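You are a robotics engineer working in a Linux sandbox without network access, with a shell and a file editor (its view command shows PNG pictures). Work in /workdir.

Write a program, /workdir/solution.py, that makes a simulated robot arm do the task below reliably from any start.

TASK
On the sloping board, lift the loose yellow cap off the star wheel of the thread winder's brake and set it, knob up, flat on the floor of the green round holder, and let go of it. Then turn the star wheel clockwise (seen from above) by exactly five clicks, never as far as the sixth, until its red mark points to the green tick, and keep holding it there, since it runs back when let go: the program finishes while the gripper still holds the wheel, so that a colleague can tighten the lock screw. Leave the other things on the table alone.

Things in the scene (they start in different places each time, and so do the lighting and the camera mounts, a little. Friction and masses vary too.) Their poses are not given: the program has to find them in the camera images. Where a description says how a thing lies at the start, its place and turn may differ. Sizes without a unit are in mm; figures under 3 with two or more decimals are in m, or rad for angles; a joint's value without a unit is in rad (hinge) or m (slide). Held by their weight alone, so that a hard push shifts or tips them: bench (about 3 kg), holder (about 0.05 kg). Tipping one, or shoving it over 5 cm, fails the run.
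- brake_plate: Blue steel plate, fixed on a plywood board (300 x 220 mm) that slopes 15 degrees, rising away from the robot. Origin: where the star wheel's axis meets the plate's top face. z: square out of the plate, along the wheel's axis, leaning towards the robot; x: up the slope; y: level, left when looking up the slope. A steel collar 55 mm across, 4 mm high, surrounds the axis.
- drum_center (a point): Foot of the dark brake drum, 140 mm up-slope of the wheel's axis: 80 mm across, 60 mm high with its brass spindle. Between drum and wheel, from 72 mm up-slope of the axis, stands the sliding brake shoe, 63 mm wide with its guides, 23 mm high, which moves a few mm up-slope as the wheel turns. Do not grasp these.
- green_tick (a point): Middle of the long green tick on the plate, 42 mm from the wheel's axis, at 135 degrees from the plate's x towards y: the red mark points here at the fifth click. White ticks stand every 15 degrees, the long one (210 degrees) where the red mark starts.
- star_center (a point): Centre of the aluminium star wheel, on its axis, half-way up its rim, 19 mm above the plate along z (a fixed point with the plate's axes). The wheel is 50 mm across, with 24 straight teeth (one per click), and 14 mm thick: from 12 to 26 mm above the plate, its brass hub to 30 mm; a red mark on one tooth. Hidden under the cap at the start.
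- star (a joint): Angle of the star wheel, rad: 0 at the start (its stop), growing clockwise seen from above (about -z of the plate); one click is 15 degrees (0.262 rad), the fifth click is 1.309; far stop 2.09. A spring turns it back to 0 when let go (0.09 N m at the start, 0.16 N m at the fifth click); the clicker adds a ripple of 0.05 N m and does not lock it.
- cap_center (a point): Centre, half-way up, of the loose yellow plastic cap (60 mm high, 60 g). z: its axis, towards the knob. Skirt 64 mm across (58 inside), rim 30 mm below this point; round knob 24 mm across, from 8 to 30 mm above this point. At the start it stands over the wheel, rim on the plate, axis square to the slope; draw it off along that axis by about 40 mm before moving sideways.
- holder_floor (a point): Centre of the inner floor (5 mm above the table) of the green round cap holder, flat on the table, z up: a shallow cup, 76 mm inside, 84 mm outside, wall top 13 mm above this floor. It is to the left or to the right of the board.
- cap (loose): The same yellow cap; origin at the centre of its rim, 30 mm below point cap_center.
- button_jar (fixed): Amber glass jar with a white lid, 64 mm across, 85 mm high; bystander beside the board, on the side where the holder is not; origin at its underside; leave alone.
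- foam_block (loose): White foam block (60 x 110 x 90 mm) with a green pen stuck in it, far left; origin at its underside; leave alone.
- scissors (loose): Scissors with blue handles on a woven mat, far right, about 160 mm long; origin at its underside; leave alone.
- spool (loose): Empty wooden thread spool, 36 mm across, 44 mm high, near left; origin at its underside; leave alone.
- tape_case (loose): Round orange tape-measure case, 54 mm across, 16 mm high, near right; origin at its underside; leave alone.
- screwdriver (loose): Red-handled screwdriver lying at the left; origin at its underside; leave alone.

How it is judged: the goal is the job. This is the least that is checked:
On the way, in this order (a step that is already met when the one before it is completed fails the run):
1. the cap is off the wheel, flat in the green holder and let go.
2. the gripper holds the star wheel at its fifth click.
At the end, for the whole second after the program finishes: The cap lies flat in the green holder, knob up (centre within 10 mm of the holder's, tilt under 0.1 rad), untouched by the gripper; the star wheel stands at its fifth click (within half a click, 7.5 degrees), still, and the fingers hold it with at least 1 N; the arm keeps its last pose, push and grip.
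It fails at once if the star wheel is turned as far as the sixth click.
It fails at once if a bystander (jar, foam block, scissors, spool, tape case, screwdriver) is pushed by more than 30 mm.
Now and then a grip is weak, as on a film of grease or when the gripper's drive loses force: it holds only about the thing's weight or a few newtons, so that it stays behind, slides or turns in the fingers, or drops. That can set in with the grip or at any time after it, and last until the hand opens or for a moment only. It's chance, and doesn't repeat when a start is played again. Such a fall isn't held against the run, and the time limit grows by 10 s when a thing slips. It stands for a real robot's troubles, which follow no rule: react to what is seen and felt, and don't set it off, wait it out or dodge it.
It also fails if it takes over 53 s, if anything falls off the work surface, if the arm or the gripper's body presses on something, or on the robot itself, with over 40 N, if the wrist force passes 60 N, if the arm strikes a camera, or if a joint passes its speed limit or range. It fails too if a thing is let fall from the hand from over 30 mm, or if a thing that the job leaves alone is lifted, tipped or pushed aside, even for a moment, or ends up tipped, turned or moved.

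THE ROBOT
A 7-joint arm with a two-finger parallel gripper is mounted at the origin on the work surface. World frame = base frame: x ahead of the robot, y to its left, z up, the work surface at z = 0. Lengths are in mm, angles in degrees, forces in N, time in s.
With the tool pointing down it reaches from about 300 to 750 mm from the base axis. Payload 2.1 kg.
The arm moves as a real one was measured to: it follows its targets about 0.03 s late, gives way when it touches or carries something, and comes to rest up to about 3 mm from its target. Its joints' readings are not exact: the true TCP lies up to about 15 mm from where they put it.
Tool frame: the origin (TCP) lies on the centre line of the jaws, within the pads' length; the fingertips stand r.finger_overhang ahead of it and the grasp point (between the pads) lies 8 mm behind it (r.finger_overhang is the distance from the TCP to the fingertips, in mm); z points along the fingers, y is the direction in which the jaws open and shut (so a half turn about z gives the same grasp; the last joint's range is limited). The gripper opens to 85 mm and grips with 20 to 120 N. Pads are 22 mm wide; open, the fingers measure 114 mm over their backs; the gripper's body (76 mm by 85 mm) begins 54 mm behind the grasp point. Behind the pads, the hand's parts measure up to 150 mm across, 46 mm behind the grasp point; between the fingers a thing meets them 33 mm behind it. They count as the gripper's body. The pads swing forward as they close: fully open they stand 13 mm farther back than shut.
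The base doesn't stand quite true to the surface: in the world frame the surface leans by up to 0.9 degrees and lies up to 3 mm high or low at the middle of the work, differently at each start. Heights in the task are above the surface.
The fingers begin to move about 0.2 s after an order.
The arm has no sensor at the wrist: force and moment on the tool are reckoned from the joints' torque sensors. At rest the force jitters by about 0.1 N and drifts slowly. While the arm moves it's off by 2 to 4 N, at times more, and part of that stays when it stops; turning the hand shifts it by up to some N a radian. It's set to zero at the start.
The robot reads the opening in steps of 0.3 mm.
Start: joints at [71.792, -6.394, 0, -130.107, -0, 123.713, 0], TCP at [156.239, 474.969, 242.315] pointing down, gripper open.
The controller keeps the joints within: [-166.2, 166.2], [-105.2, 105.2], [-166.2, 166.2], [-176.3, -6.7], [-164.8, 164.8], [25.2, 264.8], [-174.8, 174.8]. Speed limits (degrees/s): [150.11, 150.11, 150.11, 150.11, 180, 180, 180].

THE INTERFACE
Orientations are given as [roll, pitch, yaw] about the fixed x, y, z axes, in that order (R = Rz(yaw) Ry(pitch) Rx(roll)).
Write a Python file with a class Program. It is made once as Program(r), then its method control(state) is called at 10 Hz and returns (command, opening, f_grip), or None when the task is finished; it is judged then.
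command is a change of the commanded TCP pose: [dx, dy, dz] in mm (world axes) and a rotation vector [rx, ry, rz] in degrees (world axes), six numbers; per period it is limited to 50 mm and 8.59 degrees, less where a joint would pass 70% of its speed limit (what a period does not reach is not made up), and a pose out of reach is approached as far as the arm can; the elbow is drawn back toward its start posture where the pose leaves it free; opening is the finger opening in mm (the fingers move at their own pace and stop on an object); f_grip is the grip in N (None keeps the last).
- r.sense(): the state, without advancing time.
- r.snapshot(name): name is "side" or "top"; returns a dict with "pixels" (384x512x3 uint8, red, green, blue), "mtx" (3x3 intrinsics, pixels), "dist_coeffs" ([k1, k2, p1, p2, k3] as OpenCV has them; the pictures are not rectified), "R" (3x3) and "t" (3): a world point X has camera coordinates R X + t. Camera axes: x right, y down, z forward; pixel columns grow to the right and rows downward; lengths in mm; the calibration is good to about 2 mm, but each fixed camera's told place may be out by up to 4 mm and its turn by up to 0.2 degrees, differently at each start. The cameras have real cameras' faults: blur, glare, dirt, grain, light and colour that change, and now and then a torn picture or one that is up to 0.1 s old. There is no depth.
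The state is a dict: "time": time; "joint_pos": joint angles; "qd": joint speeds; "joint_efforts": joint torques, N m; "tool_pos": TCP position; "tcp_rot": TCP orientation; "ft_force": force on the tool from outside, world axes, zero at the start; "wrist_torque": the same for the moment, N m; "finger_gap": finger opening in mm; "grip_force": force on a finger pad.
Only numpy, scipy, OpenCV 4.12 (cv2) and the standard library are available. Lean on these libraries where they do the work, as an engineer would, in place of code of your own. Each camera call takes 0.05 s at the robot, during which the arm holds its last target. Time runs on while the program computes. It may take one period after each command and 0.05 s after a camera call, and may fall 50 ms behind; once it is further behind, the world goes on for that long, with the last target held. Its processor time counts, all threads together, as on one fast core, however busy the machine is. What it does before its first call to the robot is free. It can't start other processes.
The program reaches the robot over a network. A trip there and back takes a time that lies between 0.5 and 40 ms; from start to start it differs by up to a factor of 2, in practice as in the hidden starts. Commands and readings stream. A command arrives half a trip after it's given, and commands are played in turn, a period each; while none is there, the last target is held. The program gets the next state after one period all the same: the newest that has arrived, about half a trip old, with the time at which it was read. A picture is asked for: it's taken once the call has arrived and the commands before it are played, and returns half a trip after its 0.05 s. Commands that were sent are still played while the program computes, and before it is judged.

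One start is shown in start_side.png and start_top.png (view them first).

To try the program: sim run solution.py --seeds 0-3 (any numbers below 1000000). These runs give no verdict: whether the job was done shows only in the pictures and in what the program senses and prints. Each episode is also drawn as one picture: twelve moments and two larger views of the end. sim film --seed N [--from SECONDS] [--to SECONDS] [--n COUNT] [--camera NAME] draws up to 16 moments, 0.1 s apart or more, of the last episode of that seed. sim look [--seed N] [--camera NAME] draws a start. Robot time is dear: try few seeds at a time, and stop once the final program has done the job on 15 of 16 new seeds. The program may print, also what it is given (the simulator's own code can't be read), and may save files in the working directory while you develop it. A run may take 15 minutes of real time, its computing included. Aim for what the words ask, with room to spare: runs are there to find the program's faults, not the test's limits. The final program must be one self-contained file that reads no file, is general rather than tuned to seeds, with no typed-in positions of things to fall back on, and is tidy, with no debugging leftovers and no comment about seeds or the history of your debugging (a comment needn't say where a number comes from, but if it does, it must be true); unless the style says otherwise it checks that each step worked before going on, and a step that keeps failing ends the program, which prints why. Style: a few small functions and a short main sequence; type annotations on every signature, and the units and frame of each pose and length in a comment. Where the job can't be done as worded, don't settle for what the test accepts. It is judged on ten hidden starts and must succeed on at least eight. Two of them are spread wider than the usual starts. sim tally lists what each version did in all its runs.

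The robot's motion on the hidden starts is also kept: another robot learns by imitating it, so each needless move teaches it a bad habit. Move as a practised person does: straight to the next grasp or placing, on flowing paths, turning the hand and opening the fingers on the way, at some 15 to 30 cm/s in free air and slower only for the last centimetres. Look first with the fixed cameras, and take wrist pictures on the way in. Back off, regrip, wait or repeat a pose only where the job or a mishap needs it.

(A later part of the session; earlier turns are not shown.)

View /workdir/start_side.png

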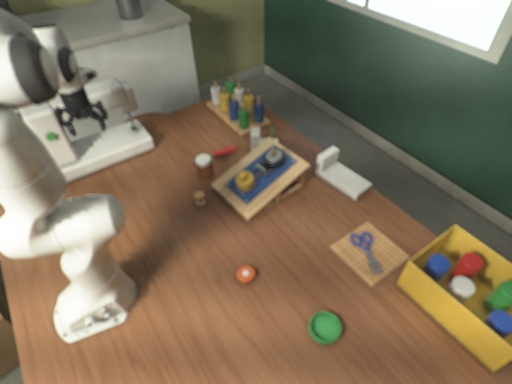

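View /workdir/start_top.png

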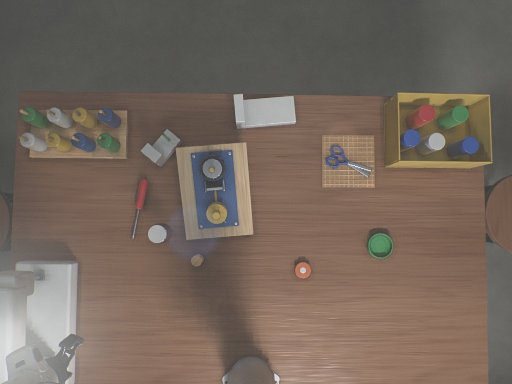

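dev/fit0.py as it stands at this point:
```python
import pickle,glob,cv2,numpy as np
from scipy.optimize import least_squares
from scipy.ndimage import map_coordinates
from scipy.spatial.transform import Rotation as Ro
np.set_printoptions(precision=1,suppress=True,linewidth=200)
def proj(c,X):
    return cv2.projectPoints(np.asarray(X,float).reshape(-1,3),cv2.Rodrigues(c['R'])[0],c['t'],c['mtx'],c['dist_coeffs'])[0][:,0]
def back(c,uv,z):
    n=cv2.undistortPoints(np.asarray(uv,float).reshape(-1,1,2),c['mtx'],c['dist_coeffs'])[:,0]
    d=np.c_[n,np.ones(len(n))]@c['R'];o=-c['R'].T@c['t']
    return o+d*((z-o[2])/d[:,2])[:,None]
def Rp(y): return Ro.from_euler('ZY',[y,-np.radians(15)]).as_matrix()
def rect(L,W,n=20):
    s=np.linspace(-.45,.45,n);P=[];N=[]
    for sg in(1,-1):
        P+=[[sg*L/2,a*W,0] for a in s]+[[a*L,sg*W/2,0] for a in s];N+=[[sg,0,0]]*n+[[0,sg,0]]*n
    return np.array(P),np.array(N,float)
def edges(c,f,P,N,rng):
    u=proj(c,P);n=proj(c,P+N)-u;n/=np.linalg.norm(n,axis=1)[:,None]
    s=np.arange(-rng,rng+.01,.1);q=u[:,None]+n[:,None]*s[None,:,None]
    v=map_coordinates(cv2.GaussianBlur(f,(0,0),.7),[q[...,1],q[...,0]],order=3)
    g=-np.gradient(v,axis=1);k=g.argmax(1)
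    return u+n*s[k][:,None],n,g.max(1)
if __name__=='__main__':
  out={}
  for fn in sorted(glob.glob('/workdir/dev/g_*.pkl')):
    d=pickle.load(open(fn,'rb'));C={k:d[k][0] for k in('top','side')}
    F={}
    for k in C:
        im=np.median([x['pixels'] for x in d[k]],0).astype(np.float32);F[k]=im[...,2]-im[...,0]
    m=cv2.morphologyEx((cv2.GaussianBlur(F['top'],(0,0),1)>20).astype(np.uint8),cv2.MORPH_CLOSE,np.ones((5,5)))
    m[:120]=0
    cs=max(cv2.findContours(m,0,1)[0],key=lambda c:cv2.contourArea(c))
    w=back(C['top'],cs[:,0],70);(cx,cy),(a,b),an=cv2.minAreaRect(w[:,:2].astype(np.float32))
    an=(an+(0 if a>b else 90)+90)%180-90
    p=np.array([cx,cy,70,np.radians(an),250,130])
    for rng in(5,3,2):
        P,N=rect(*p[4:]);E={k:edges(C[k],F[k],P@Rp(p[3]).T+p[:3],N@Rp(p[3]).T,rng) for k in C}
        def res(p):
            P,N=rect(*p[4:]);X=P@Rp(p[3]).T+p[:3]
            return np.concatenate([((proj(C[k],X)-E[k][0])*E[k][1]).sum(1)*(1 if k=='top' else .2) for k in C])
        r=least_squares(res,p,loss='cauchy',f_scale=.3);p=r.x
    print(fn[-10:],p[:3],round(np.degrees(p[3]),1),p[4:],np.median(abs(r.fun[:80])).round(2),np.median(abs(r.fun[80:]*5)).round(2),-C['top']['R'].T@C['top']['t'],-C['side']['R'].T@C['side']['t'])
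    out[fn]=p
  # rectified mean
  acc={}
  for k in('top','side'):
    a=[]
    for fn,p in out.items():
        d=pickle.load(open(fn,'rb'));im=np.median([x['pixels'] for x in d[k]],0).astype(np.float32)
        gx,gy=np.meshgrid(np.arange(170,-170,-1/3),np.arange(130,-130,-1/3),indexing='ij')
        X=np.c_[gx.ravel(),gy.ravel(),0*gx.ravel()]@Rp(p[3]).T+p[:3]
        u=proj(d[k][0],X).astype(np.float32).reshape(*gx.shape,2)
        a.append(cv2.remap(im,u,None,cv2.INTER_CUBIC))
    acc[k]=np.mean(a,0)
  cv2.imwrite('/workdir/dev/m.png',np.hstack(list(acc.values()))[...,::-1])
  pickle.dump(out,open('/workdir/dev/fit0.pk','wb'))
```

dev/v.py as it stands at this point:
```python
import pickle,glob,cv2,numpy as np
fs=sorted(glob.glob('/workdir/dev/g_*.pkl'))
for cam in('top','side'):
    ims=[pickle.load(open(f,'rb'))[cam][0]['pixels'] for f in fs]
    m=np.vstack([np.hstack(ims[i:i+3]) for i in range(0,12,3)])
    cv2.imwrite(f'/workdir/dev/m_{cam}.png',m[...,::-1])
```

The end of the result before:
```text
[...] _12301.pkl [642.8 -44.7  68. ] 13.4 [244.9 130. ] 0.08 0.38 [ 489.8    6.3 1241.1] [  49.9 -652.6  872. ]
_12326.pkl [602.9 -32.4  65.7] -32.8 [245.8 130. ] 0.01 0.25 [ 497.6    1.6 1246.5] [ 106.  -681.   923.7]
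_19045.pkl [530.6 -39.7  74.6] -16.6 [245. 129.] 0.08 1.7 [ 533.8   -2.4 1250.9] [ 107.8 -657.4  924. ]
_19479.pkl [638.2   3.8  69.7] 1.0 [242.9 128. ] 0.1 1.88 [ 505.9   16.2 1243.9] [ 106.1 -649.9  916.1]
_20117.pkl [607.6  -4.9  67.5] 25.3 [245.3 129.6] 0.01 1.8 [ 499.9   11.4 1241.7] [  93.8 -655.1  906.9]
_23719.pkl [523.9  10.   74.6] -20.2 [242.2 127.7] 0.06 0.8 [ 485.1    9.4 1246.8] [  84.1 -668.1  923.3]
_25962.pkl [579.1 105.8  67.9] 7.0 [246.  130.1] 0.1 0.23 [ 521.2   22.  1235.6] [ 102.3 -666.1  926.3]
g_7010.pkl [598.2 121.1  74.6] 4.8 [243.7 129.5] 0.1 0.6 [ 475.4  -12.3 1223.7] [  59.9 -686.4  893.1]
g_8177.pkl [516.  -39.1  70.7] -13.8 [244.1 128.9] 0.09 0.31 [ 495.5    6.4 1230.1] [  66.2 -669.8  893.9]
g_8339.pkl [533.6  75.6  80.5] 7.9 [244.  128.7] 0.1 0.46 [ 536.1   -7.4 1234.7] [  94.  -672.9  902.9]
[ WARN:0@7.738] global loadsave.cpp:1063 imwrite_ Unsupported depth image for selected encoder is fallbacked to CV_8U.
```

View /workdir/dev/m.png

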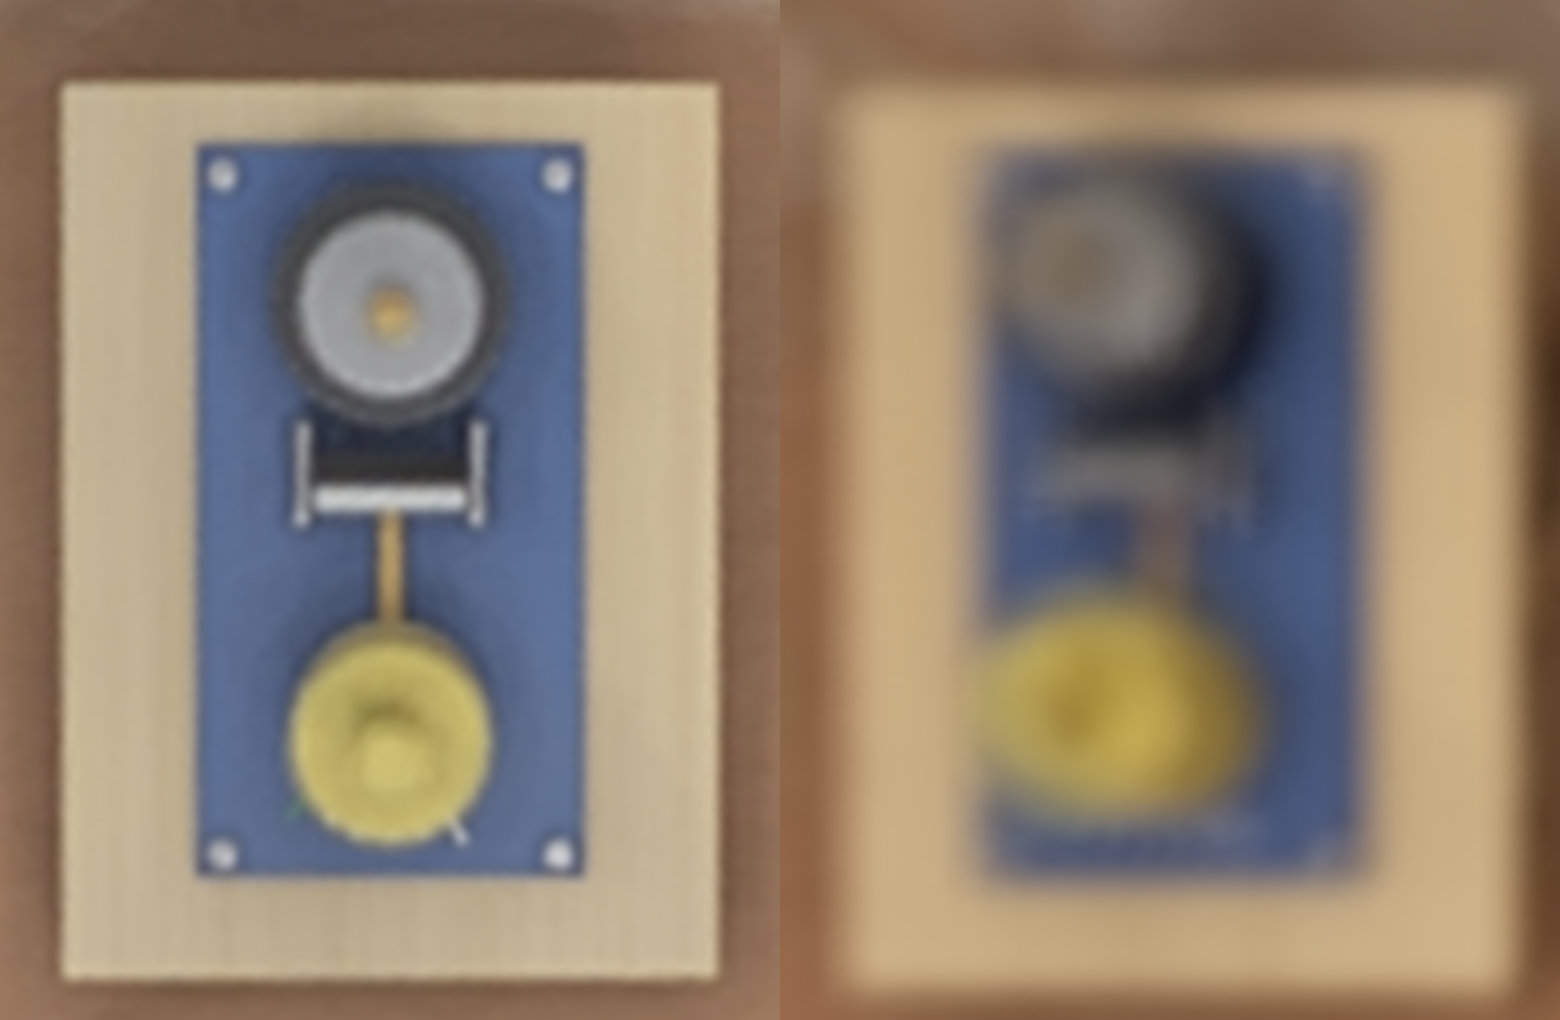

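```bash
cd /workdir; cat > dev/hover.py <<'E'
import numpy as np, pickle, cv2
from scipy.optimize import least_squares
from scipy.ndimage import map_coordinates
from scipy.spatial.transform import Rotation as Ro
src=open('/workdir/dev/fit0.py').read().split("if __name__")[0]
exec(src)
def plate(c):
    im=c['pixels'].astype(np.float32);F=im[...,2]-im[...,0]
    m=cv2.morphologyEx((cv2.GaussianBlur(F,(0,0),1)>20).astype(np.uint8),cv2.MORPH_CLOSE,np.ones((5,5)));m[:120]=0
    cs=max(cv2.findContours(m,0,1)[0],key=lambda c:cv2.contourArea(c))
    w=back(c,cs[:,0],70);(cx,cy),(a,b),an=cv2.minAreaRect(w[:,:2].astype(np.float32))
    an=(an+(0 if a>b else 90)+90)%180-90
    p=np.array([cx,cy,np.radians(an)]);P,N=rect(245,130)
    for rng in(5,3,2):
        E=edges(c,F,P@Rp(p[2]).T+[p[0],p[1],71],N@Rp(p[2]).T,rng)
        p=least_squares(lambda p:((proj(c,P@Rp(p[2]).T+[p[0],p[1],71])-E[0])*E[1]).sum(1),p,loss='cauchy',f_scale=.3).x
    R=Rp(p[2]);return np.array([p[0],p[1],71])-70*R[:,0],R
class Program:
    def __init__(s,r):
        s.r=r;s.log=[];s.pics=[];s.st=r.sense();s.p=s.st['tool_pos'].copy();s.R=Ro.from_euler('xyz',s.st['tcp_rot'],degrees=True);s.op=85;s.g=s.main()
    def control(s,st):
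        s.st=st;s.log.append(dict(st,cp=s.p.copy(),cr=s.R.as_rotvec()));return next(s.g,None)
    def go(s,p,R,T):
        p0,R0=s.p,s.R;n=int(T*10);rv=(R*R0.inv()).as_rotvec()
        for i in range(1,n+1):
            a=.5-.5*np.cos(np.pi*i/n);q=p0+(p-p0)*a;Q=Ro.from_rotvec(rv*a)*R0
            c=np.r_[q-s.p,(Q*s.R.inv()).as_rotvec(degrees=True)];s.p,s.R=q,Q
            yield c,s.op,40
    def wait(s,n):
        for i in range(n): yield np.zeros(6),s.op,40
    def pic(s,tag):
        s.pics.append(dict(tag=tag,top=s.r.snapshot('top'),side=s.r.snapshot('side'),st=s.r.sense()))
    def main(s):
        s.pic('start');o,R=plate(s.pics[0]['top'])
        def tool(jaw): return Ro.from_matrix(R)*Ro.from_euler('z',jaw-90,degrees=True)*Ro.from_euler('x',180,degrees=True)
        yield from s.go(o+R[:,2]*130,tool(90),2.5)
        for jaw,h,op in((90,90,85),(90,90,50),(135,90,85),(135,90,50),(180,90,85),(180,90,50),(45,90,70)):
            s.op=op
            yield from s.go(o+R[:,2]*h,tool(jaw),1.2);yield from s.wait(4);s.pic((jaw,h,op))
        pickle.dump(dict(o=o,R=R,log=s.log,pics=s.pics),open('/workdir/dev/h_%d.pkl'%int(abs(s.pics[0]['top']['t'][0])*1000),'wb'))
E
sim run dev/hover.py --seeds 0-2; cat > dev/v3.py <<'E'
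import pickle,glob,cv2,numpy as np,sys
sys.path.insert(0,'/workdir/dev');from fit0 import *
for cam in('top','side'):
    rows=[]
    for f in sorted(glob.glob('/workdir/dev/h_*.pkl')):
        d=pickle.load(open(f,'rb'));ims=[]
        for p in [d['pics'][i] for i in(1,3,4,5,7)]:
            u=proj(p[cam],p['st']['tool_pos'])[0];u0=np.round(u).astype(int)-[40,50 if cam=='side' else 40]
            c=cv2.resize(p[cam]['pixels'][u0[1]:u0[1]+90,u0[0]:u0[0]+80],None,fx=5,fy=5,interpolation=cv2.INTER_CUBIC)
            cv2.circle(c,tuple(((u-u0+.5)*5).astype(int)),3,(255,0,0),-1);ims.append(c)
        rows.append(np.hstack(ims))
    cv2.imwrite(f'/workdir/dev/m_{cam}.png',np.vstack(rows)[...,::-1])
E
python3 dev/v3.py
```

View /workdir/dev/m_top.png

View /workdir/dev/m_side.png

```text
seed 0: ran (15.97 s)
  peaks (forces smoothed over 0.04 s; joint_speed as a share of its limit): {'wrist_N': 1.13, 'joint_speed': 0.48}
seed 1: ran (15.99 s)
  peaks (forces smoothed over 0.04 s; joint_speed as a share of its limit): {'wrist_N': 1.17, 'joint_speed': 0.48}
seed 2: ran (15.96 s)
  peaks (forces smoothed over 0.04 s; joint_speed as a share of its limit): {'wrist_N': 1.05, 'joint_speed': 0.48}
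seed 0 drawn, picture: /workdir/pics/film_15_0.png
seed 1 drawn, picture: /workdir/pics/film_15_1.png
seed 2 drawn, picture: /workdir/pics/film_15_2.png
3 run
```

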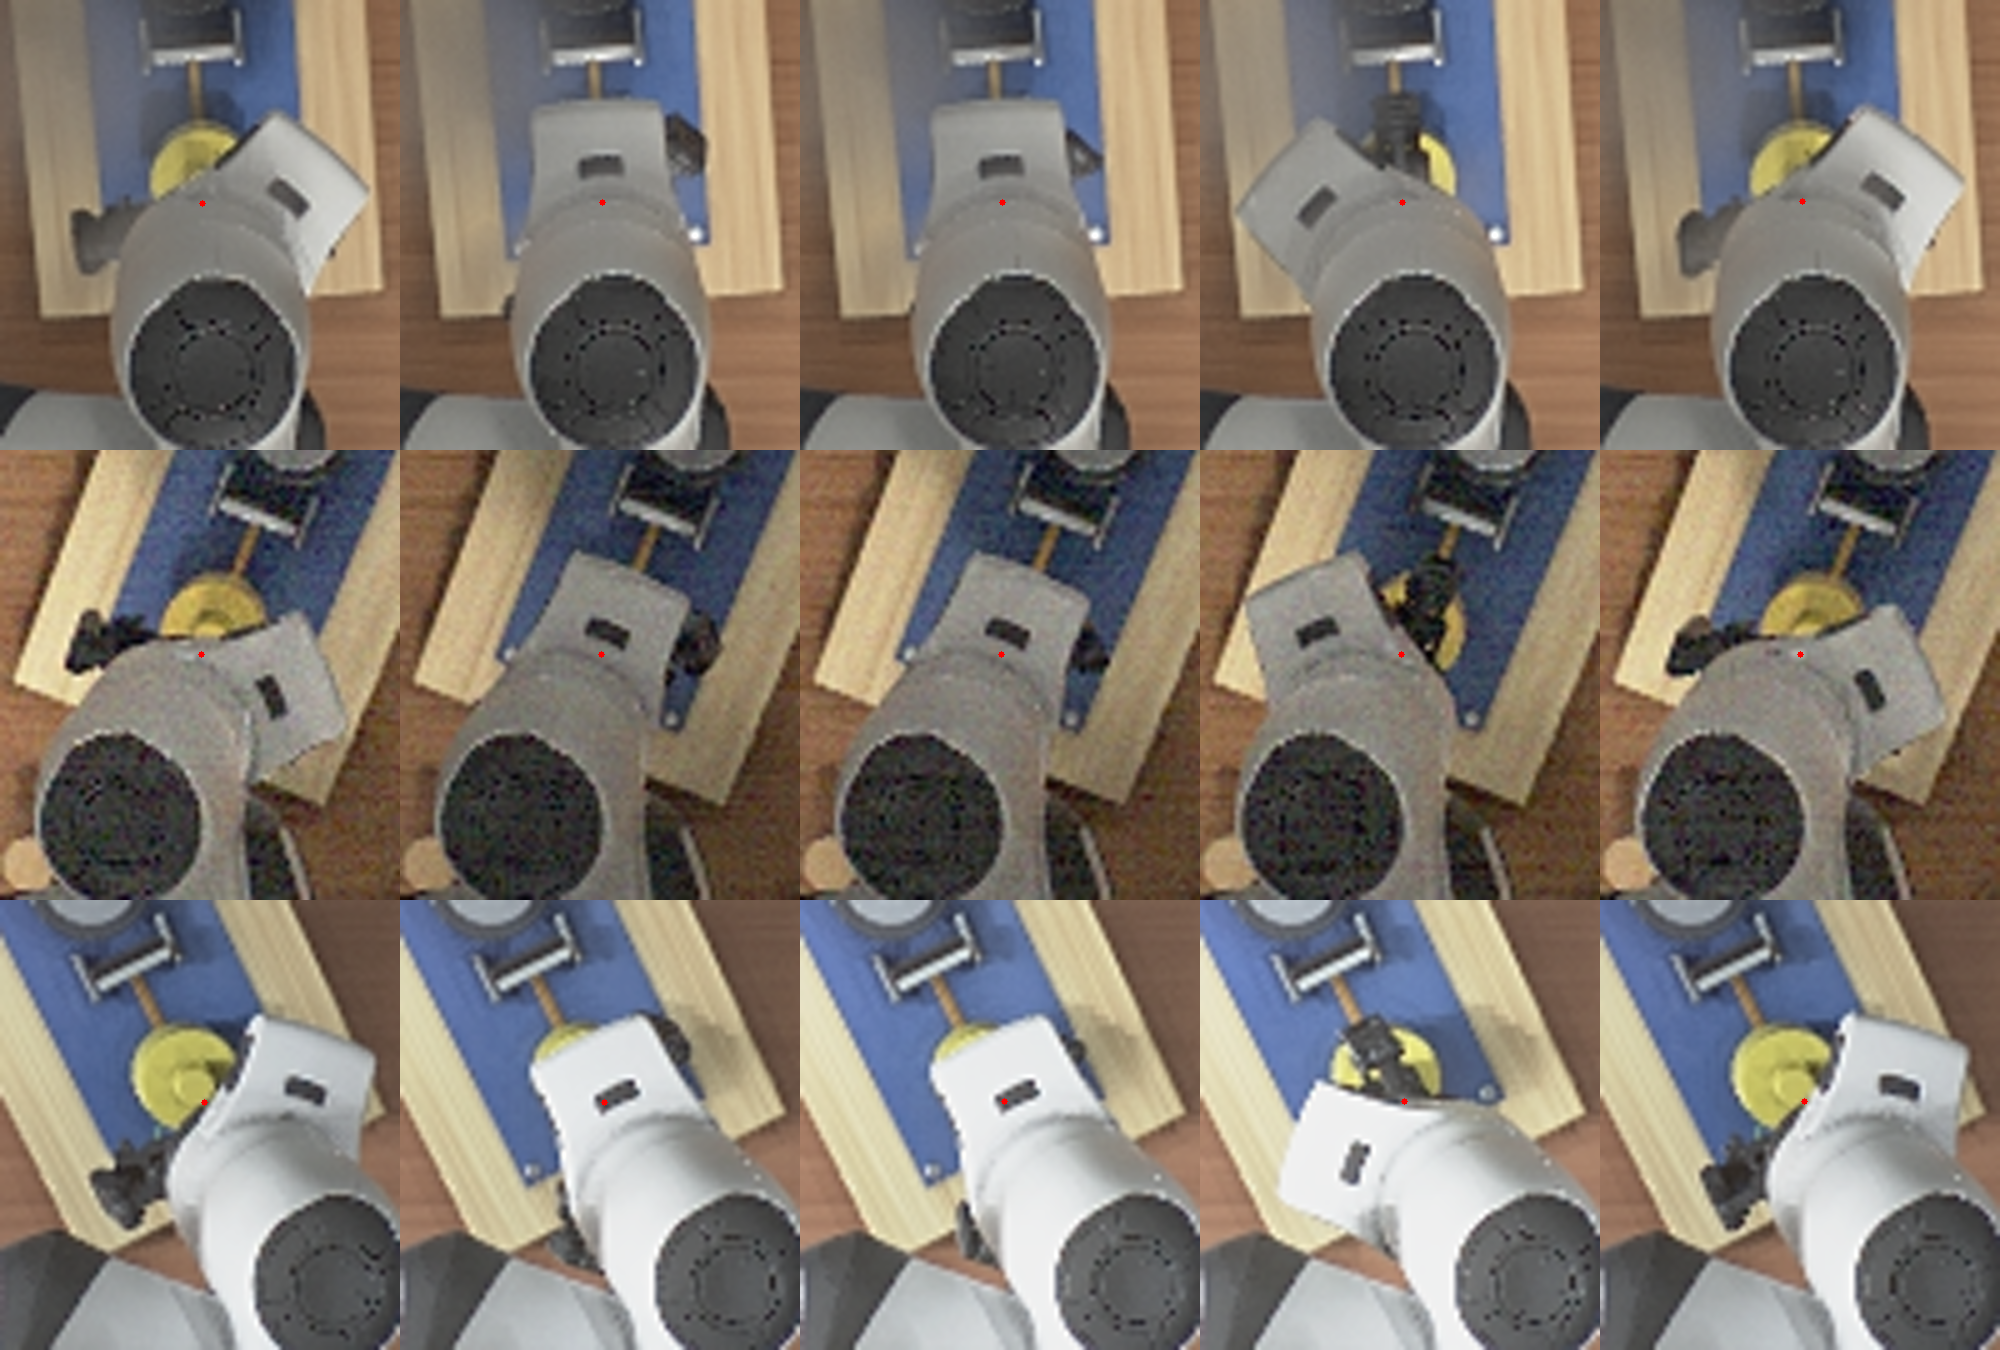

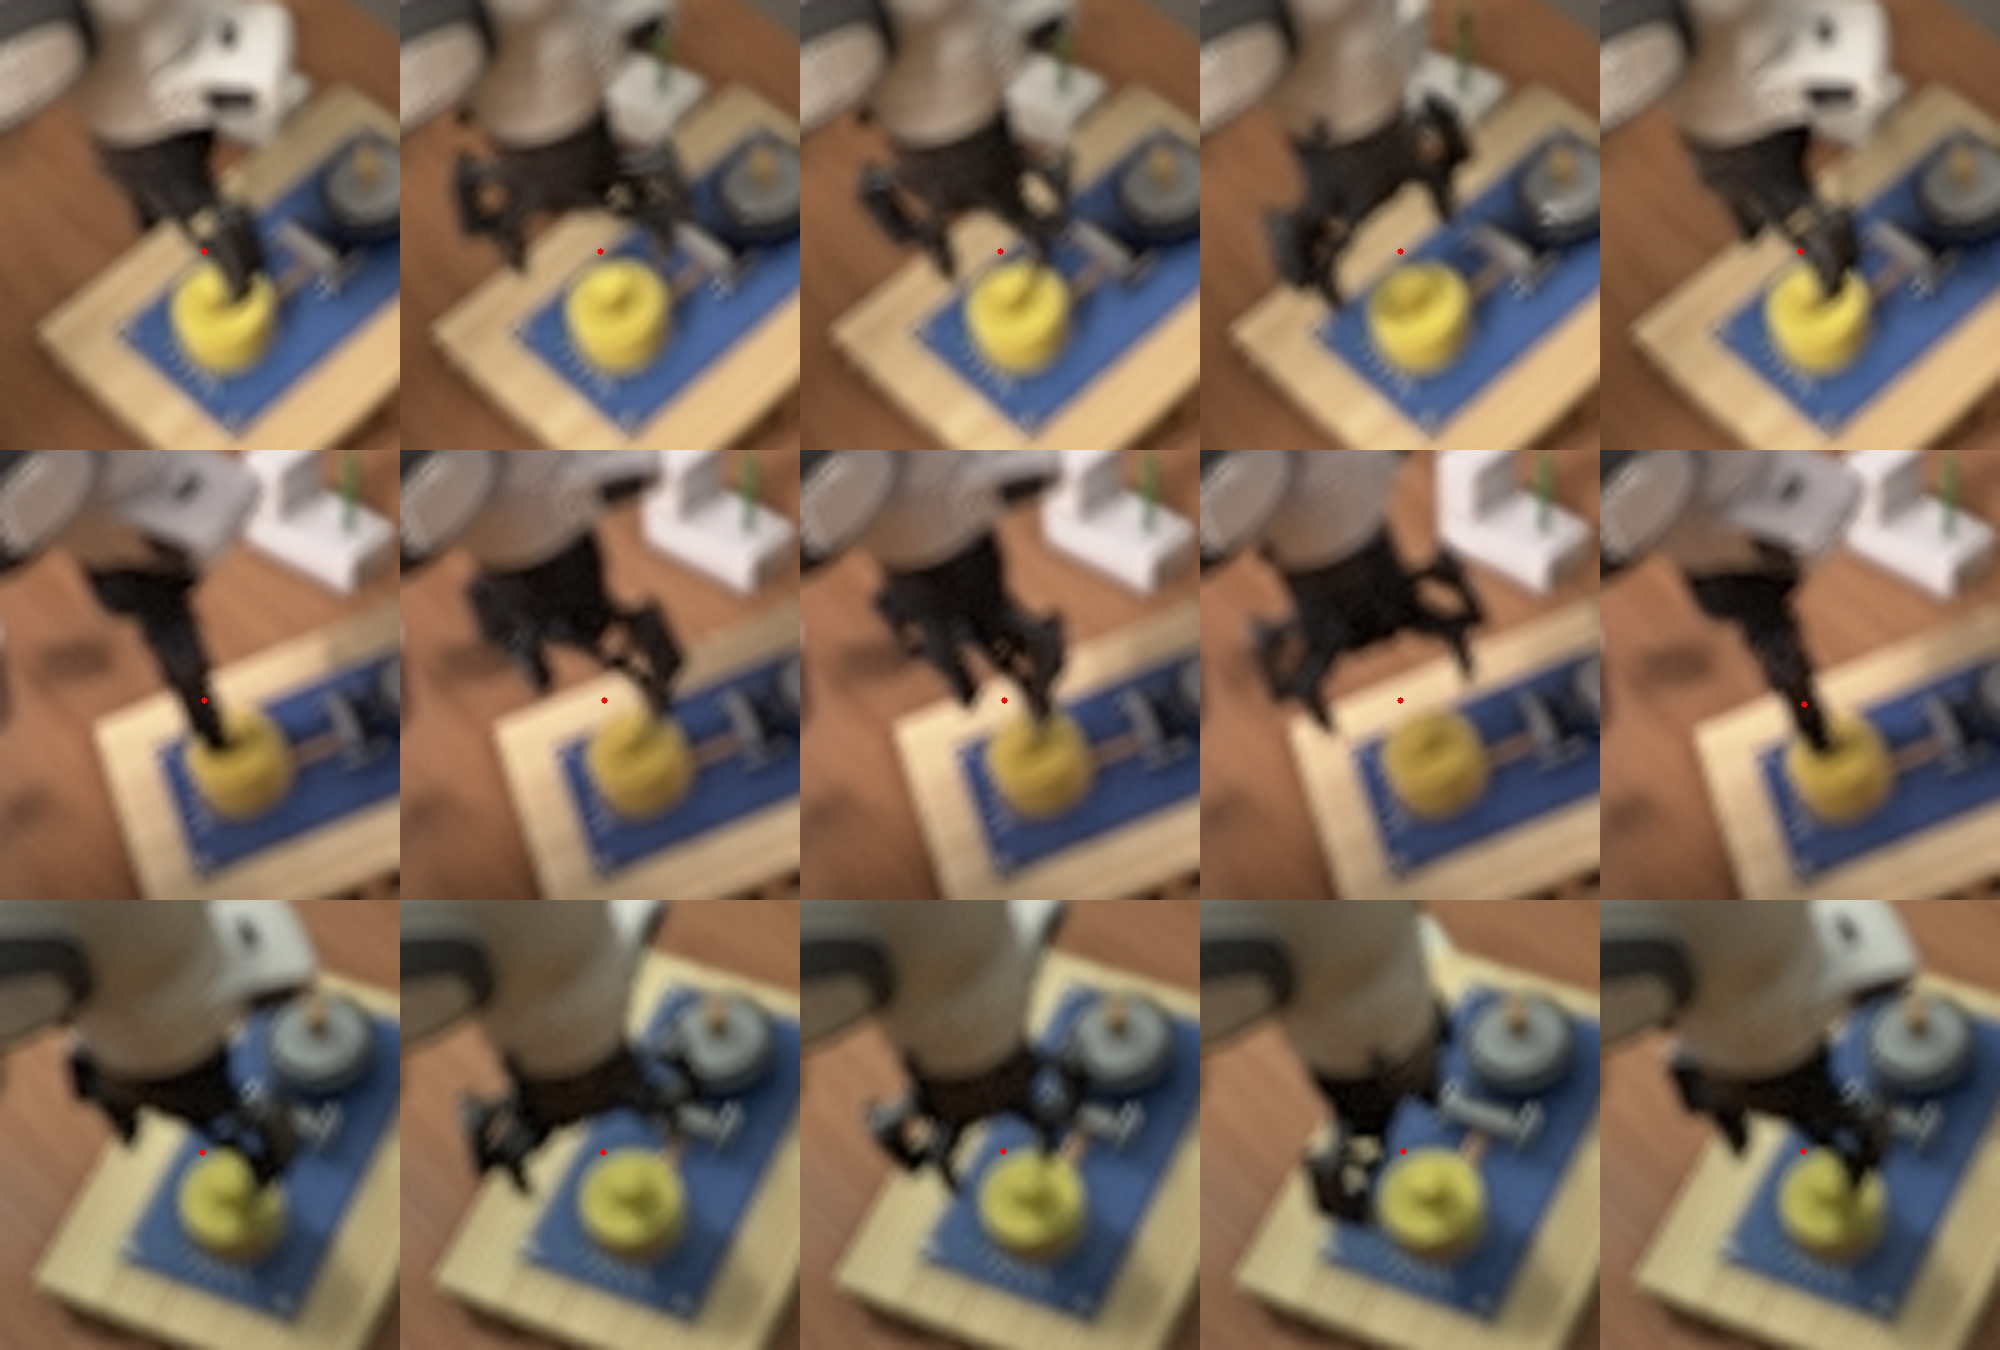

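```bash
cd /workdir; python3 -c "import matplotlib; print(matplotlib.__version__)"; cat > dev/a1.py <<'E'
import pickle,glob,numpy as np
from scipy.spatial.transform import Rotation as Ro
np.set_printoptions(precision=3,suppress=True,linewidth=200)
def fk(q):
    a=[0,0,0,82.5,-82.5,0,88];d=[333,0,316,0,384,0,0];al=np.radians([0,-90,90,90,-90,90,90]);T=np.eye(4)
    for i in range(7):
        A=np.eye(4);A[:3,:3]=Ro.from_euler('XZ',[al[i],np.radians(q[i])]).as_matrix();A[:3,3]=[a[i],-d[i]*np.sin(al[i]),d[i]*np.cos(al[i])];T=T@A
    return T
if __name__=='__main__':
  d=pickle.load(open(sorted(glob.glob('/workdir/dev/h_*.pkl'))[0],'rb'))
  for s in d['log'][::40]:
    T=fk(s['joint_pos']);print(T[:3,:3].T@(s['tool_pos']-T[:3,3]),Ro.from_matrix(T[:3,:3].T@Ro.from_euler('xyz',s['tcp_rot'],degrees=True).as_matrix()).as_rotvec(degrees=True))
  for s in d['log'][:95]:
    R=Ro.from_euler('xyz',s['tcp_rot'],degrees=True)
    print('%.2f'%s['time'],(s['tool_pos']-s['cp']).round(1),(R.inv()*Ro.from_rotvec(s['cr'])).as_rotvec(degrees=True).round(1),s['ft_force'].round(1),R.inv().apply(s['wrist_torque']),'%.3f %.1f %.1f'%(s['joint_efforts'][6],s['joint_pos'][6],s['finger_gap']))
E
python3 dev/a1.py
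```

View /workdir/pics/film_15_0.png

```text
[  0.   -0.  269.4] [ 0.  0. -0.]
[ -0.   -0.  269.4] [ 0. -0.  0.]
[  0.   -0.  269.4] [0. 0. 0.]
[  0.    0.  269.4] [-0.  0.  0.]
0.00 [0. 0. 0.] [ 0.  0. -0.] [0. 0. 0.] [-0.002 -0.002  0.003] 0.100 0.0 85.4
0.22 [-1.   1.6  0.2] [-0.   0.1  0.1] [-1.7 -0.2 -0.4] [ 0.199 -0.142 -0.043] 0.174 0.1 85.4
0.32 [-2.4  4.5  0.2] [-0.1  0.2  0.2] [-2.7  1.1  0.2] [ 0.437 -0.022 -0.048] 0.125 0.3 85.4
0.42 [-2.7  5.9  0.2] [-0.2  0.3  0.3] [-1.1  1.4 -1.4] [0.145 0.103 0.004] 0.048 0.7 85.1
0.52 [-3.1  6.4  0.8] [-0.2  0.3  0.4] [-1.6  1.8 -1.2] [0.293 0.134 0.022] 0.054 1.1 85.1
0.62 [-4.   7.4  1.3] [-0.2  0.4  0.5] [-1.5  1.6 -0.6] [0.283 0.093 0.015] -0.002 1.7 85.1
0.72 [-4.7  8.4  1.4] [-0.2  0.4  0.6] [-0.1  3.  -2.5] [0.089 0.357 0.096] -0.070 2.4 85.1
0.82 [-5.   9.1  1.4] [-0.3  0.5  0.7] [-0.5  3.   0.7] [0.347 0.367 0.083] -0.077 3.0 85.1
0.92 [-5.5  9.6  1.7] [-0.3  0.5  0.7] [ 0.4  0.7 -0.5] [-0.019  0.051  0.028] -0.028 3.7 85.1
1.02 [-6.   9.9  1.9] [-0.3  0.5  0.8] [0.1 1.  0.1] [0.097 0.076 0.037] -0.054 4.2 85.1
1.12 [-6.5 10.1  1.9] [-0.3  0.5  0.8] [-0.1  1.  -0.6] [0.116 0.006 0.019] -0.047 4.6 85.1
1.22 [-6.9 10.1  1.9] [-0.3  0.5  0.8] [ 2.5  0.5 -0.5] [-0.249  0.215  0.103] -0.142 4.8 85.1
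1.32 [-7.2 10.   2. ] [-0.3  0.5  0.8] [ 1.2  1.5 -1. ] [0.048 0.16  0.083] -0.172 4.9 85.1
1.42 [-7.7  9.8  2.2] [-0.3  0.4  0.7] [ 1.2  0.3 -0.5] [-0.051  0.017  0.04 ] -0.339 4.9 85.1
1.52 [-8.7  9.3  3.1] [-0.3  0.3  0.7] [ 1.3 -0.5  1.7] [-0.089  0.036  0.073] -0.351 4.6 85.1
1.62 [-9.2  8.6  2.8] [-0.3  0.3  0.7] [ 3.2 -1.7  1.5] [-0.415  0.216  0.147] -0.420 4.0 85.1
1.72 [-8.9  8.   1.9] [-0.2  0.2  0.7] [ 3.4 -0.5 -0.9] [-0.316  0.229  0.143] -0.387 3.4 85.1
1.82 [-8.2  7.1  1.7] [-0.   0.2  0.7] [ 3.7 -1.3  0. ] [-0.386  0.251  0.172] -0.447 2.7 85.1
1.92 [-7.8  6.6  1.8] [0.  0.2 0.6] [ 3.8 -1.2  0.4] [-0.335  0.303  0.186] -0.399 1.7 85.1
2.02 [-7.2  5.7  1.6] [0.  0.1 0.6] [ 2.3 -1.6  0.7] [-0.285  0.061  0.118] -0.321 0.5 85.1
2.12 [-6.4  4.9  1.3] [0.1 0.1 0.5] [ 2.1 -3.   0.4] [-0.501 -0.024  0.102] -0.314 -0.8 85.1
2.22 [-5.4  4.1  1. ] [0.1 0.1 0.4] [ 1.6 -3.9 -0.7] [-0.654 -0.157  0.083] -0.252 -2.0 85.1
2.32 [-4.4  3.2  0.8] [0.1 0.1 0.3] [ 3.7 -4.   0.6] [-0.704  0.247  0.185] -0.354 -3.2 85.1
2.42 [-3.3  1.9  0.6] [0.1 0.1 0.2] [ 3.5 -3.4  1.4] [-0.527  0.283  0.194] -0.336 -4.2 85.1
2.52 [-2.1  0.5  0.3] [0.2 0.1 0.1] [ 4.1 -4.2  1. ] [-0.686  0.338  0.219] -0.346 -4.9 85.1
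2.62 [-0.9 -0.4  0.1] [ 0.1  0.  -0. ] [ 4.5 -3.3  0.9] [-0.558  0.419  0.231] -0.344 -5.3 85.1
2.72 [-0.7 -0.   0.7] [ 0.1  0.  -0.1] [ 3.6 -3.6  0. ] [-0.666  0.241  0.202] -0.320 -5.3 85.1
2.82 [-1.2  0.6  2. ] [ 0.1  0.1 -0. ] [ 3.3 -4.3  1.5] [-0.721  0.269  0.205] -0.354 -5.4 85.1
2.92 [-1.5  0.2  2.3] [ 0.1  0.1 -0.1] [ 4.4 -3.5  1.7] [-0.602  0.466  0.261] -0.416 -5.7 85.1
3.02 [-1.8 -0.   2. ] [ 0.1  0.1 -0.1] [ 3.9 -4.2  0.8] [-0.731  0.329  0.225] -0.374 -6.1 85.1
3.12 [-1.9  0.3  1.9] [ 0.1  0.1 -0. ] [ 4.1 -4.1  1.3] [-0.698  0.392  0.242] -0.383 -6.5 85.1
3.22 [-1.9  0.3  2.1] [ 0.1  0.1 -0.1] [ 3.8 -4.2  2.9] [-0.651  0.406  0.244] -0.368 -7.0 85.1
3.32 [-1.9  0.1  2.1] [ 0.1  0.1 -0.1] [ 2.8 -3.9  2.3] [-0.579  0.229  0.183] -0.336 -7.5 85.1
3.42 [-1.8  0.2  1.8] [ 0.1  0.1 -0.1] [ 2.9 -4.2  1.2] [-0.701  0.183  0.181] -0.310 -7.9 85.1
3.52 [-1.7  0.2  1.4] [ 0.1  0.1 -0. ] [ 2.8 -3.2  1.9] [-0.491  0.23   0.182] -0.310 -8.3 85.1
3.62 [-1.5  0.2  1. ] [ 0.1  0.1 -0. ] [ 3.4 -5.7 -0. ] [-1.018  0.183  0.204] -0.341 -8.6 85.1
3.72 [-1.3  0.2  0.6] [ 0.1  0.1 -0. ] [ 3.8 -4.3  0.5] [-0.753  0.283  0.224] -0.339 -8.8 85.1
3.82 [-1.   0.3  0.2] [ 0.1  0.  -0.1] [ 4.1 -5.1  1.5] [-0.847  0.385  0.255] -0.374 -8.8 85.1
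3.92 [-0.9  0.4  0.1] [ 0.1  0.  -0.1] [ 3.4 -4.6  1.7] [-0.746  0.289  0.22 ] -0.350 -8.8 85.1
4.02 [-0.7  0.4  0.2] [ 0.   0.  -0.1] [ 2.7 -3.9  2.1] [-0.607  0.216  0.19 ] -0.283 -8.8 85.1
4.12 [-0.7  0.6  0.1] [-0.   0.  -0.1] [ 3.3 -4.1  1.9] [-0.645  0.291  0.208] -0.272 -8.8 85.1
4.22 [-0.7  0.7  0. ] [-0.   0.  -0.1] [ 3.7 -3.5  1.8] [-0.559  0.346  0.225] -0.289 -8.8 85.1
4.44 [-0.7  0.7 -0. ] [-0.1  0.  -0.1] [ 3.7 -4.   0.7] [-0.698  0.288  0.219] -0.174 -8.8 85.1
4.54 [-0.6  0.7 -0.1] [-0.1  0.  -0. ] [ 3.8 -4.1  1.7] [-0.682  0.362  0.229] -0.140 -8.8 85.1
4.64 [-0.6  0.4 -0.1] [-0.1  0.   0. ] [ 3.1 -4.4  1.4] [-0.72   0.209  0.181] -0.050 -8.8 73.9
4.74 [-0.6  0.4 -0.1] [-0.1  0.   0. ] [ 3.1 -4.2  1.4] [-0.694  0.217  0.199] -0.065 -8.7 59.9
4.84 [-0.6  0.6 -0.2] [-0.1  0.   0. ] [ 3.1 -4.3  1.3] [-0.722  0.228  0.193] -0.079 -8.6 50.1
4.94 [-0.5  0.6 -0.2] [-0.1  0.   0. ] [ 2.9 -4.1  0.9] [-0.7    0.169  0.177] -0.065 -8.6 50.1
5.04 [-0.5  0.5 -0.2] [-0.1  0.   0. ] [ 2.9 -4.4  1. ] [-0.737  0.183  0.188] -0.036 -8.5 50.1
5.14 [-0.5  0.5 -0.2] [-0.1  0.   0. ] [ 2.9 -4.6  0.8] [-0.787  0.147  0.186] -0.035 -8.5 50.1
5.24 [-0.5  0.5 -0.3] [-0.1  0.   0. ] [ 2.6 -4.7  1.3] [-0.778  0.137  0.173] -0.049 -8.4 50.1
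5.34 [-0.5  0.5 -0.3] [-0.1  0.   0. ] [ 2.6 -4.6  1.2] [-0.755  0.127  0.176] -0.042 -8.3 50.1
5.44 [-0.5  0.5 -0.3] [-0.1  0.   0. ] [ 2.6 -4.9  1.4] [-0.811  0.151  0.184] -0.019 -8.3 50.1
5.54 [-0.4  0.5 -0.3] [-0.1  0.   0. ] [ 2.8 -4.9  1.2] [-0.811  0.158  0.182] -0.072 -8.2 50.1
5.64 [-0.4  0.5 -0.4] [-0.1  0.   0. ] [ 2.6 -4.8  1.2] [-0.776  0.125  0.177] -0.064 -8.2 50.1
5.74 [-0.4  0.5 -0.4] [-0.1  0.   0. ] [ 2.9 -5.   1.3] [-0.813  0.174  0.197] -0.046 -8.1 50.1
5.84 [-0.4  0.5 -0.4] [-0.1  0.   0. ] [ 2.9 -4.7  1.2] [-0.785  0.17   0.182] -0.038 -8.1 50.1
5.94 [-0.4  0.5 -0.4] [-0.1  0.   0. ] [ 3.  -5.   1.1] [-0.835  0.182  0.19 ] -0.075 -8.1 50.1
6.17 [-0.4  0.7 -0.4] [-0.   0.  -0.3] [ 4.2 -4.1  1.4] [-0.713  0.405  0.237] -0.365 -8.3 50.1
6.27 [-0.4  1.1 -0.4] [ 0.   0.  -0.7] [ 3.5 -4.   0. ] [-0.744  0.187  0.184] -0.249 -9.9 50.1
6.37 [-0.3  1.  -0.4] [ 0.  0. -1.] [ 4.7 -3.9  1.6] [-0.722  0.429  0.248] -0.260 -13.1 61.9
6.47 [-0.3  0.9 -0.4] [ 0.1  0.  -1.3] [ 2.5 -3.1  1.7] [-0.517  0.057  0.132] -0.093 -17.4 75.9
6.57 [-0.2  1.  -0.4] [ 0.1  0.  -1.5] [ 2.7 -2.5  0.8] [-0.458  0.025  0.126] -0.085 -22.5 84.8
6.67 [-0.2  1.1 -0.4] [ 0.   0.  -1.6] [ 2.9 -1.   1.2] [-0.208  0.116  0.13 ] -0.063 -28.1 85.1
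6.77 [-0.2  1.  -0.4] [ 0.   0.  -1.6] [ 1.7 -2.8 -0.1] [-0.419 -0.29   0.036] 0.012 -33.9 85.1
6.87 [-0.1  0.9 -0.4] [ 0.   0.  -1.5] [0.8 0.7 1. ] [ 0.22  -0.056  0.056] -0.014 -39.4 85.1
6.97 [-0.1  0.9 -0.4] [ 0.   0.  -1.3] [ 1.1 -1.4  0.6] [-0.089 -0.243  0.023] -0.019 -44.2 85.1
7.07 [-0.1  0.8 -0.4] [ 0.  0. -1.] [ 0.6 -0.2  0.5] [ 0.137 -0.168  0.017] -0.050 -48.0 85.1
7.17 [-0.   0.7 -0.4] [-0.  -0.  -0.7] [1.8 0.  1.8] [0.023 0.042 0.094] -0.203 -50.6 85.1
7.27 [-0.   0.5 -0.4] [-0.  -0.  -0.3] [2.4 0.7 0.1] [-0.033  0.113  0.121] -0.266 -51.8 85.1
7.37 [-0.   0.5 -0.4] [-0.  -0.  -0.1] [ 2.1 -1.1 -0.3] [-0.194 -0.175  0.051] -0.123 -52.0 85.1
7.47 [-0.   0.5 -0.4] [-0.  -0.  -0.1] [ 2.5 -1.5 -0.7] [-0.288 -0.185  0.048] -0.148 -52.0 85.1
7.57 [-0.   0.6 -0.4] [-0.  -0.  -0.1] [ 2.7 -1.  -0.3] [-0.254 -0.105  0.06 ] -0.125 -52.0 85.1
7.67 [-0.   0.6 -0.4] [-0.  -0.  -0.1] [ 2.9 -0.8 -0.5] [-0.27  -0.059  0.087] -0.140 -52.0 85.1
7.89 [-0.   0.6 -0.4] [-0.  -0.  -0.1] [ 3.1 -0.7 -0.4] [-0.279 -0.016  0.094] -0.171 -52.0 85.1
7.99 [-0.   0.6 -0.4] [-0.  -0.  -0.1] [ 3.1 -0.8 -0.4] [-0.298 -0.031  0.089] -0.154 -52.0 85.1
8.09 [ 0.   0.6 -0.4] [-0.  -0.1 -0.1] [ 3.3 -0.4 -0.3] [-0.28   0.03   0.114] -0.182 -52.0 73.9
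8.19 [ 0.   0.6 -0.4] [-0.  -0.1 -0.1] [ 3.3 -0.6 -0.3] [-0.299  0.015  0.117] -0.181 -52.0 59.9
8.29 [ 0.   0.6 -0.4] [-0.  -0.1 -0.1] [ 3.  -0.7 -0. ] [-0.256 -0.031  0.095] -0.172 -52.0 50.1
8.39 [ 0.   0.6 -0.4] [-0.  -0.1 -0.1] [ 2.8 -0.8  0.1] [-0.244 -0.031  0.087] -0.173 -52.0 50.1
8.49 [ 0.   0.6 -0.4] [-0.  -0.1 -0.1] [ 2.9 -0.8  0.1] [-0.26  -0.035  0.086] -0.125 -52.0 50.1
8.59 [ 0.   0.6 -0.4] [-0.  -0.1 -0.1] [ 2.9 -0.7  0.1] [-0.248 -0.022  0.092] -0.134 -52.0 50.1
8.69 [ 0.   0.6 -0.4] [-0.  -0.1 -0.1] [ 2.8 -0.8  0.2] [-0.241 -0.029  0.079] -0.119 -52.0 50.1
8.79 [ 0.   0.6 -0.4] [-0.  -0.1 -0.1] [ 2.9 -0.7  0.1] [-0.243 -0.034  0.094] -0.119 -52.0 50.1
8.89 [-0.   0.6 -0.4] [-0.  -0.1 -0.1] [ 2.8 -0.6  0.2] [-0.224 -0.009  0.093] -0.092 -52.0 50.1
8.99 [-0.   0.6 -0.4] [-0.  -0.1 -0.1] [ 2.8 -0.7  0.3] [-0.23  -0.026  0.082] -0.120 -52.0 50.1
9.09 [-0.   0.6 -0.4] [-0.  -0.1 -0.1] [ 2.6 -0.8  0.2] [-0.22  -0.071  0.08 ] -0.091 -52.0 50.1
9.19 [-0.   0.6 -0.4] [-0.  -0.1 -0.1] [ 2.6 -0.9  0.3] [-0.225 -0.062  0.082] -0.088 -52.0 50.1
9.29 [-0.   0.6 -0.4] [-0.  -0.1 -0.1] [ 2.7 -0.9  0.3] [-0.219 -0.061  0.088] -0.081 -52.0 50.1
9.39 [-0.   0.6 -0.4] [-0.  -0.1 -0. ] [ 2.6 -0.7  0.3] [-0.218 -0.049  0.085] -0.077 -52.0 50.1
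9.62 [-0.   0.7 -0.4] [-0.  -0.  -0.3] [ 1.9 -1.4  0.5] [-0.171 -0.202  0.03 ] -0.150 -52.4 50.1
9.72 [ 0.   1.  -0.4] [-0.  -0.  -0.7] [ 1.2 -1.3 -0.3] [-0.092 -0.297 -0.002] -0.044 -54.1 50.1
9.82 [ 0.   1.  -0.4] [ 0. -0. -1.] [1.9 0.1 1.9] [0.003 0.024 0.083] -0.078 -57.3 61.9
9.92 [ 0.   1.  -0.4] [ 0.   0.  -1.3] [ 0.9 -0.8  2.8] [ 0.086 -0.143  0.027] -0.010 -61.6 75.9
10.02 [ 0.1  1.  -0.3] [ 0.   0.  -1.5] [-1.7  0.2 -0.4] [ 0.559 -0.283 -0.056] 0.138 -66.7 84.8
Traceback (most recent call last):
  File "<string>", line 1, in <module>
    import matplotlib; print(matplotlib.__version__)
    ^^^^^^^^^^^^^^^^^
ModuleNotFoundError: No module named 'matplotlib'
```

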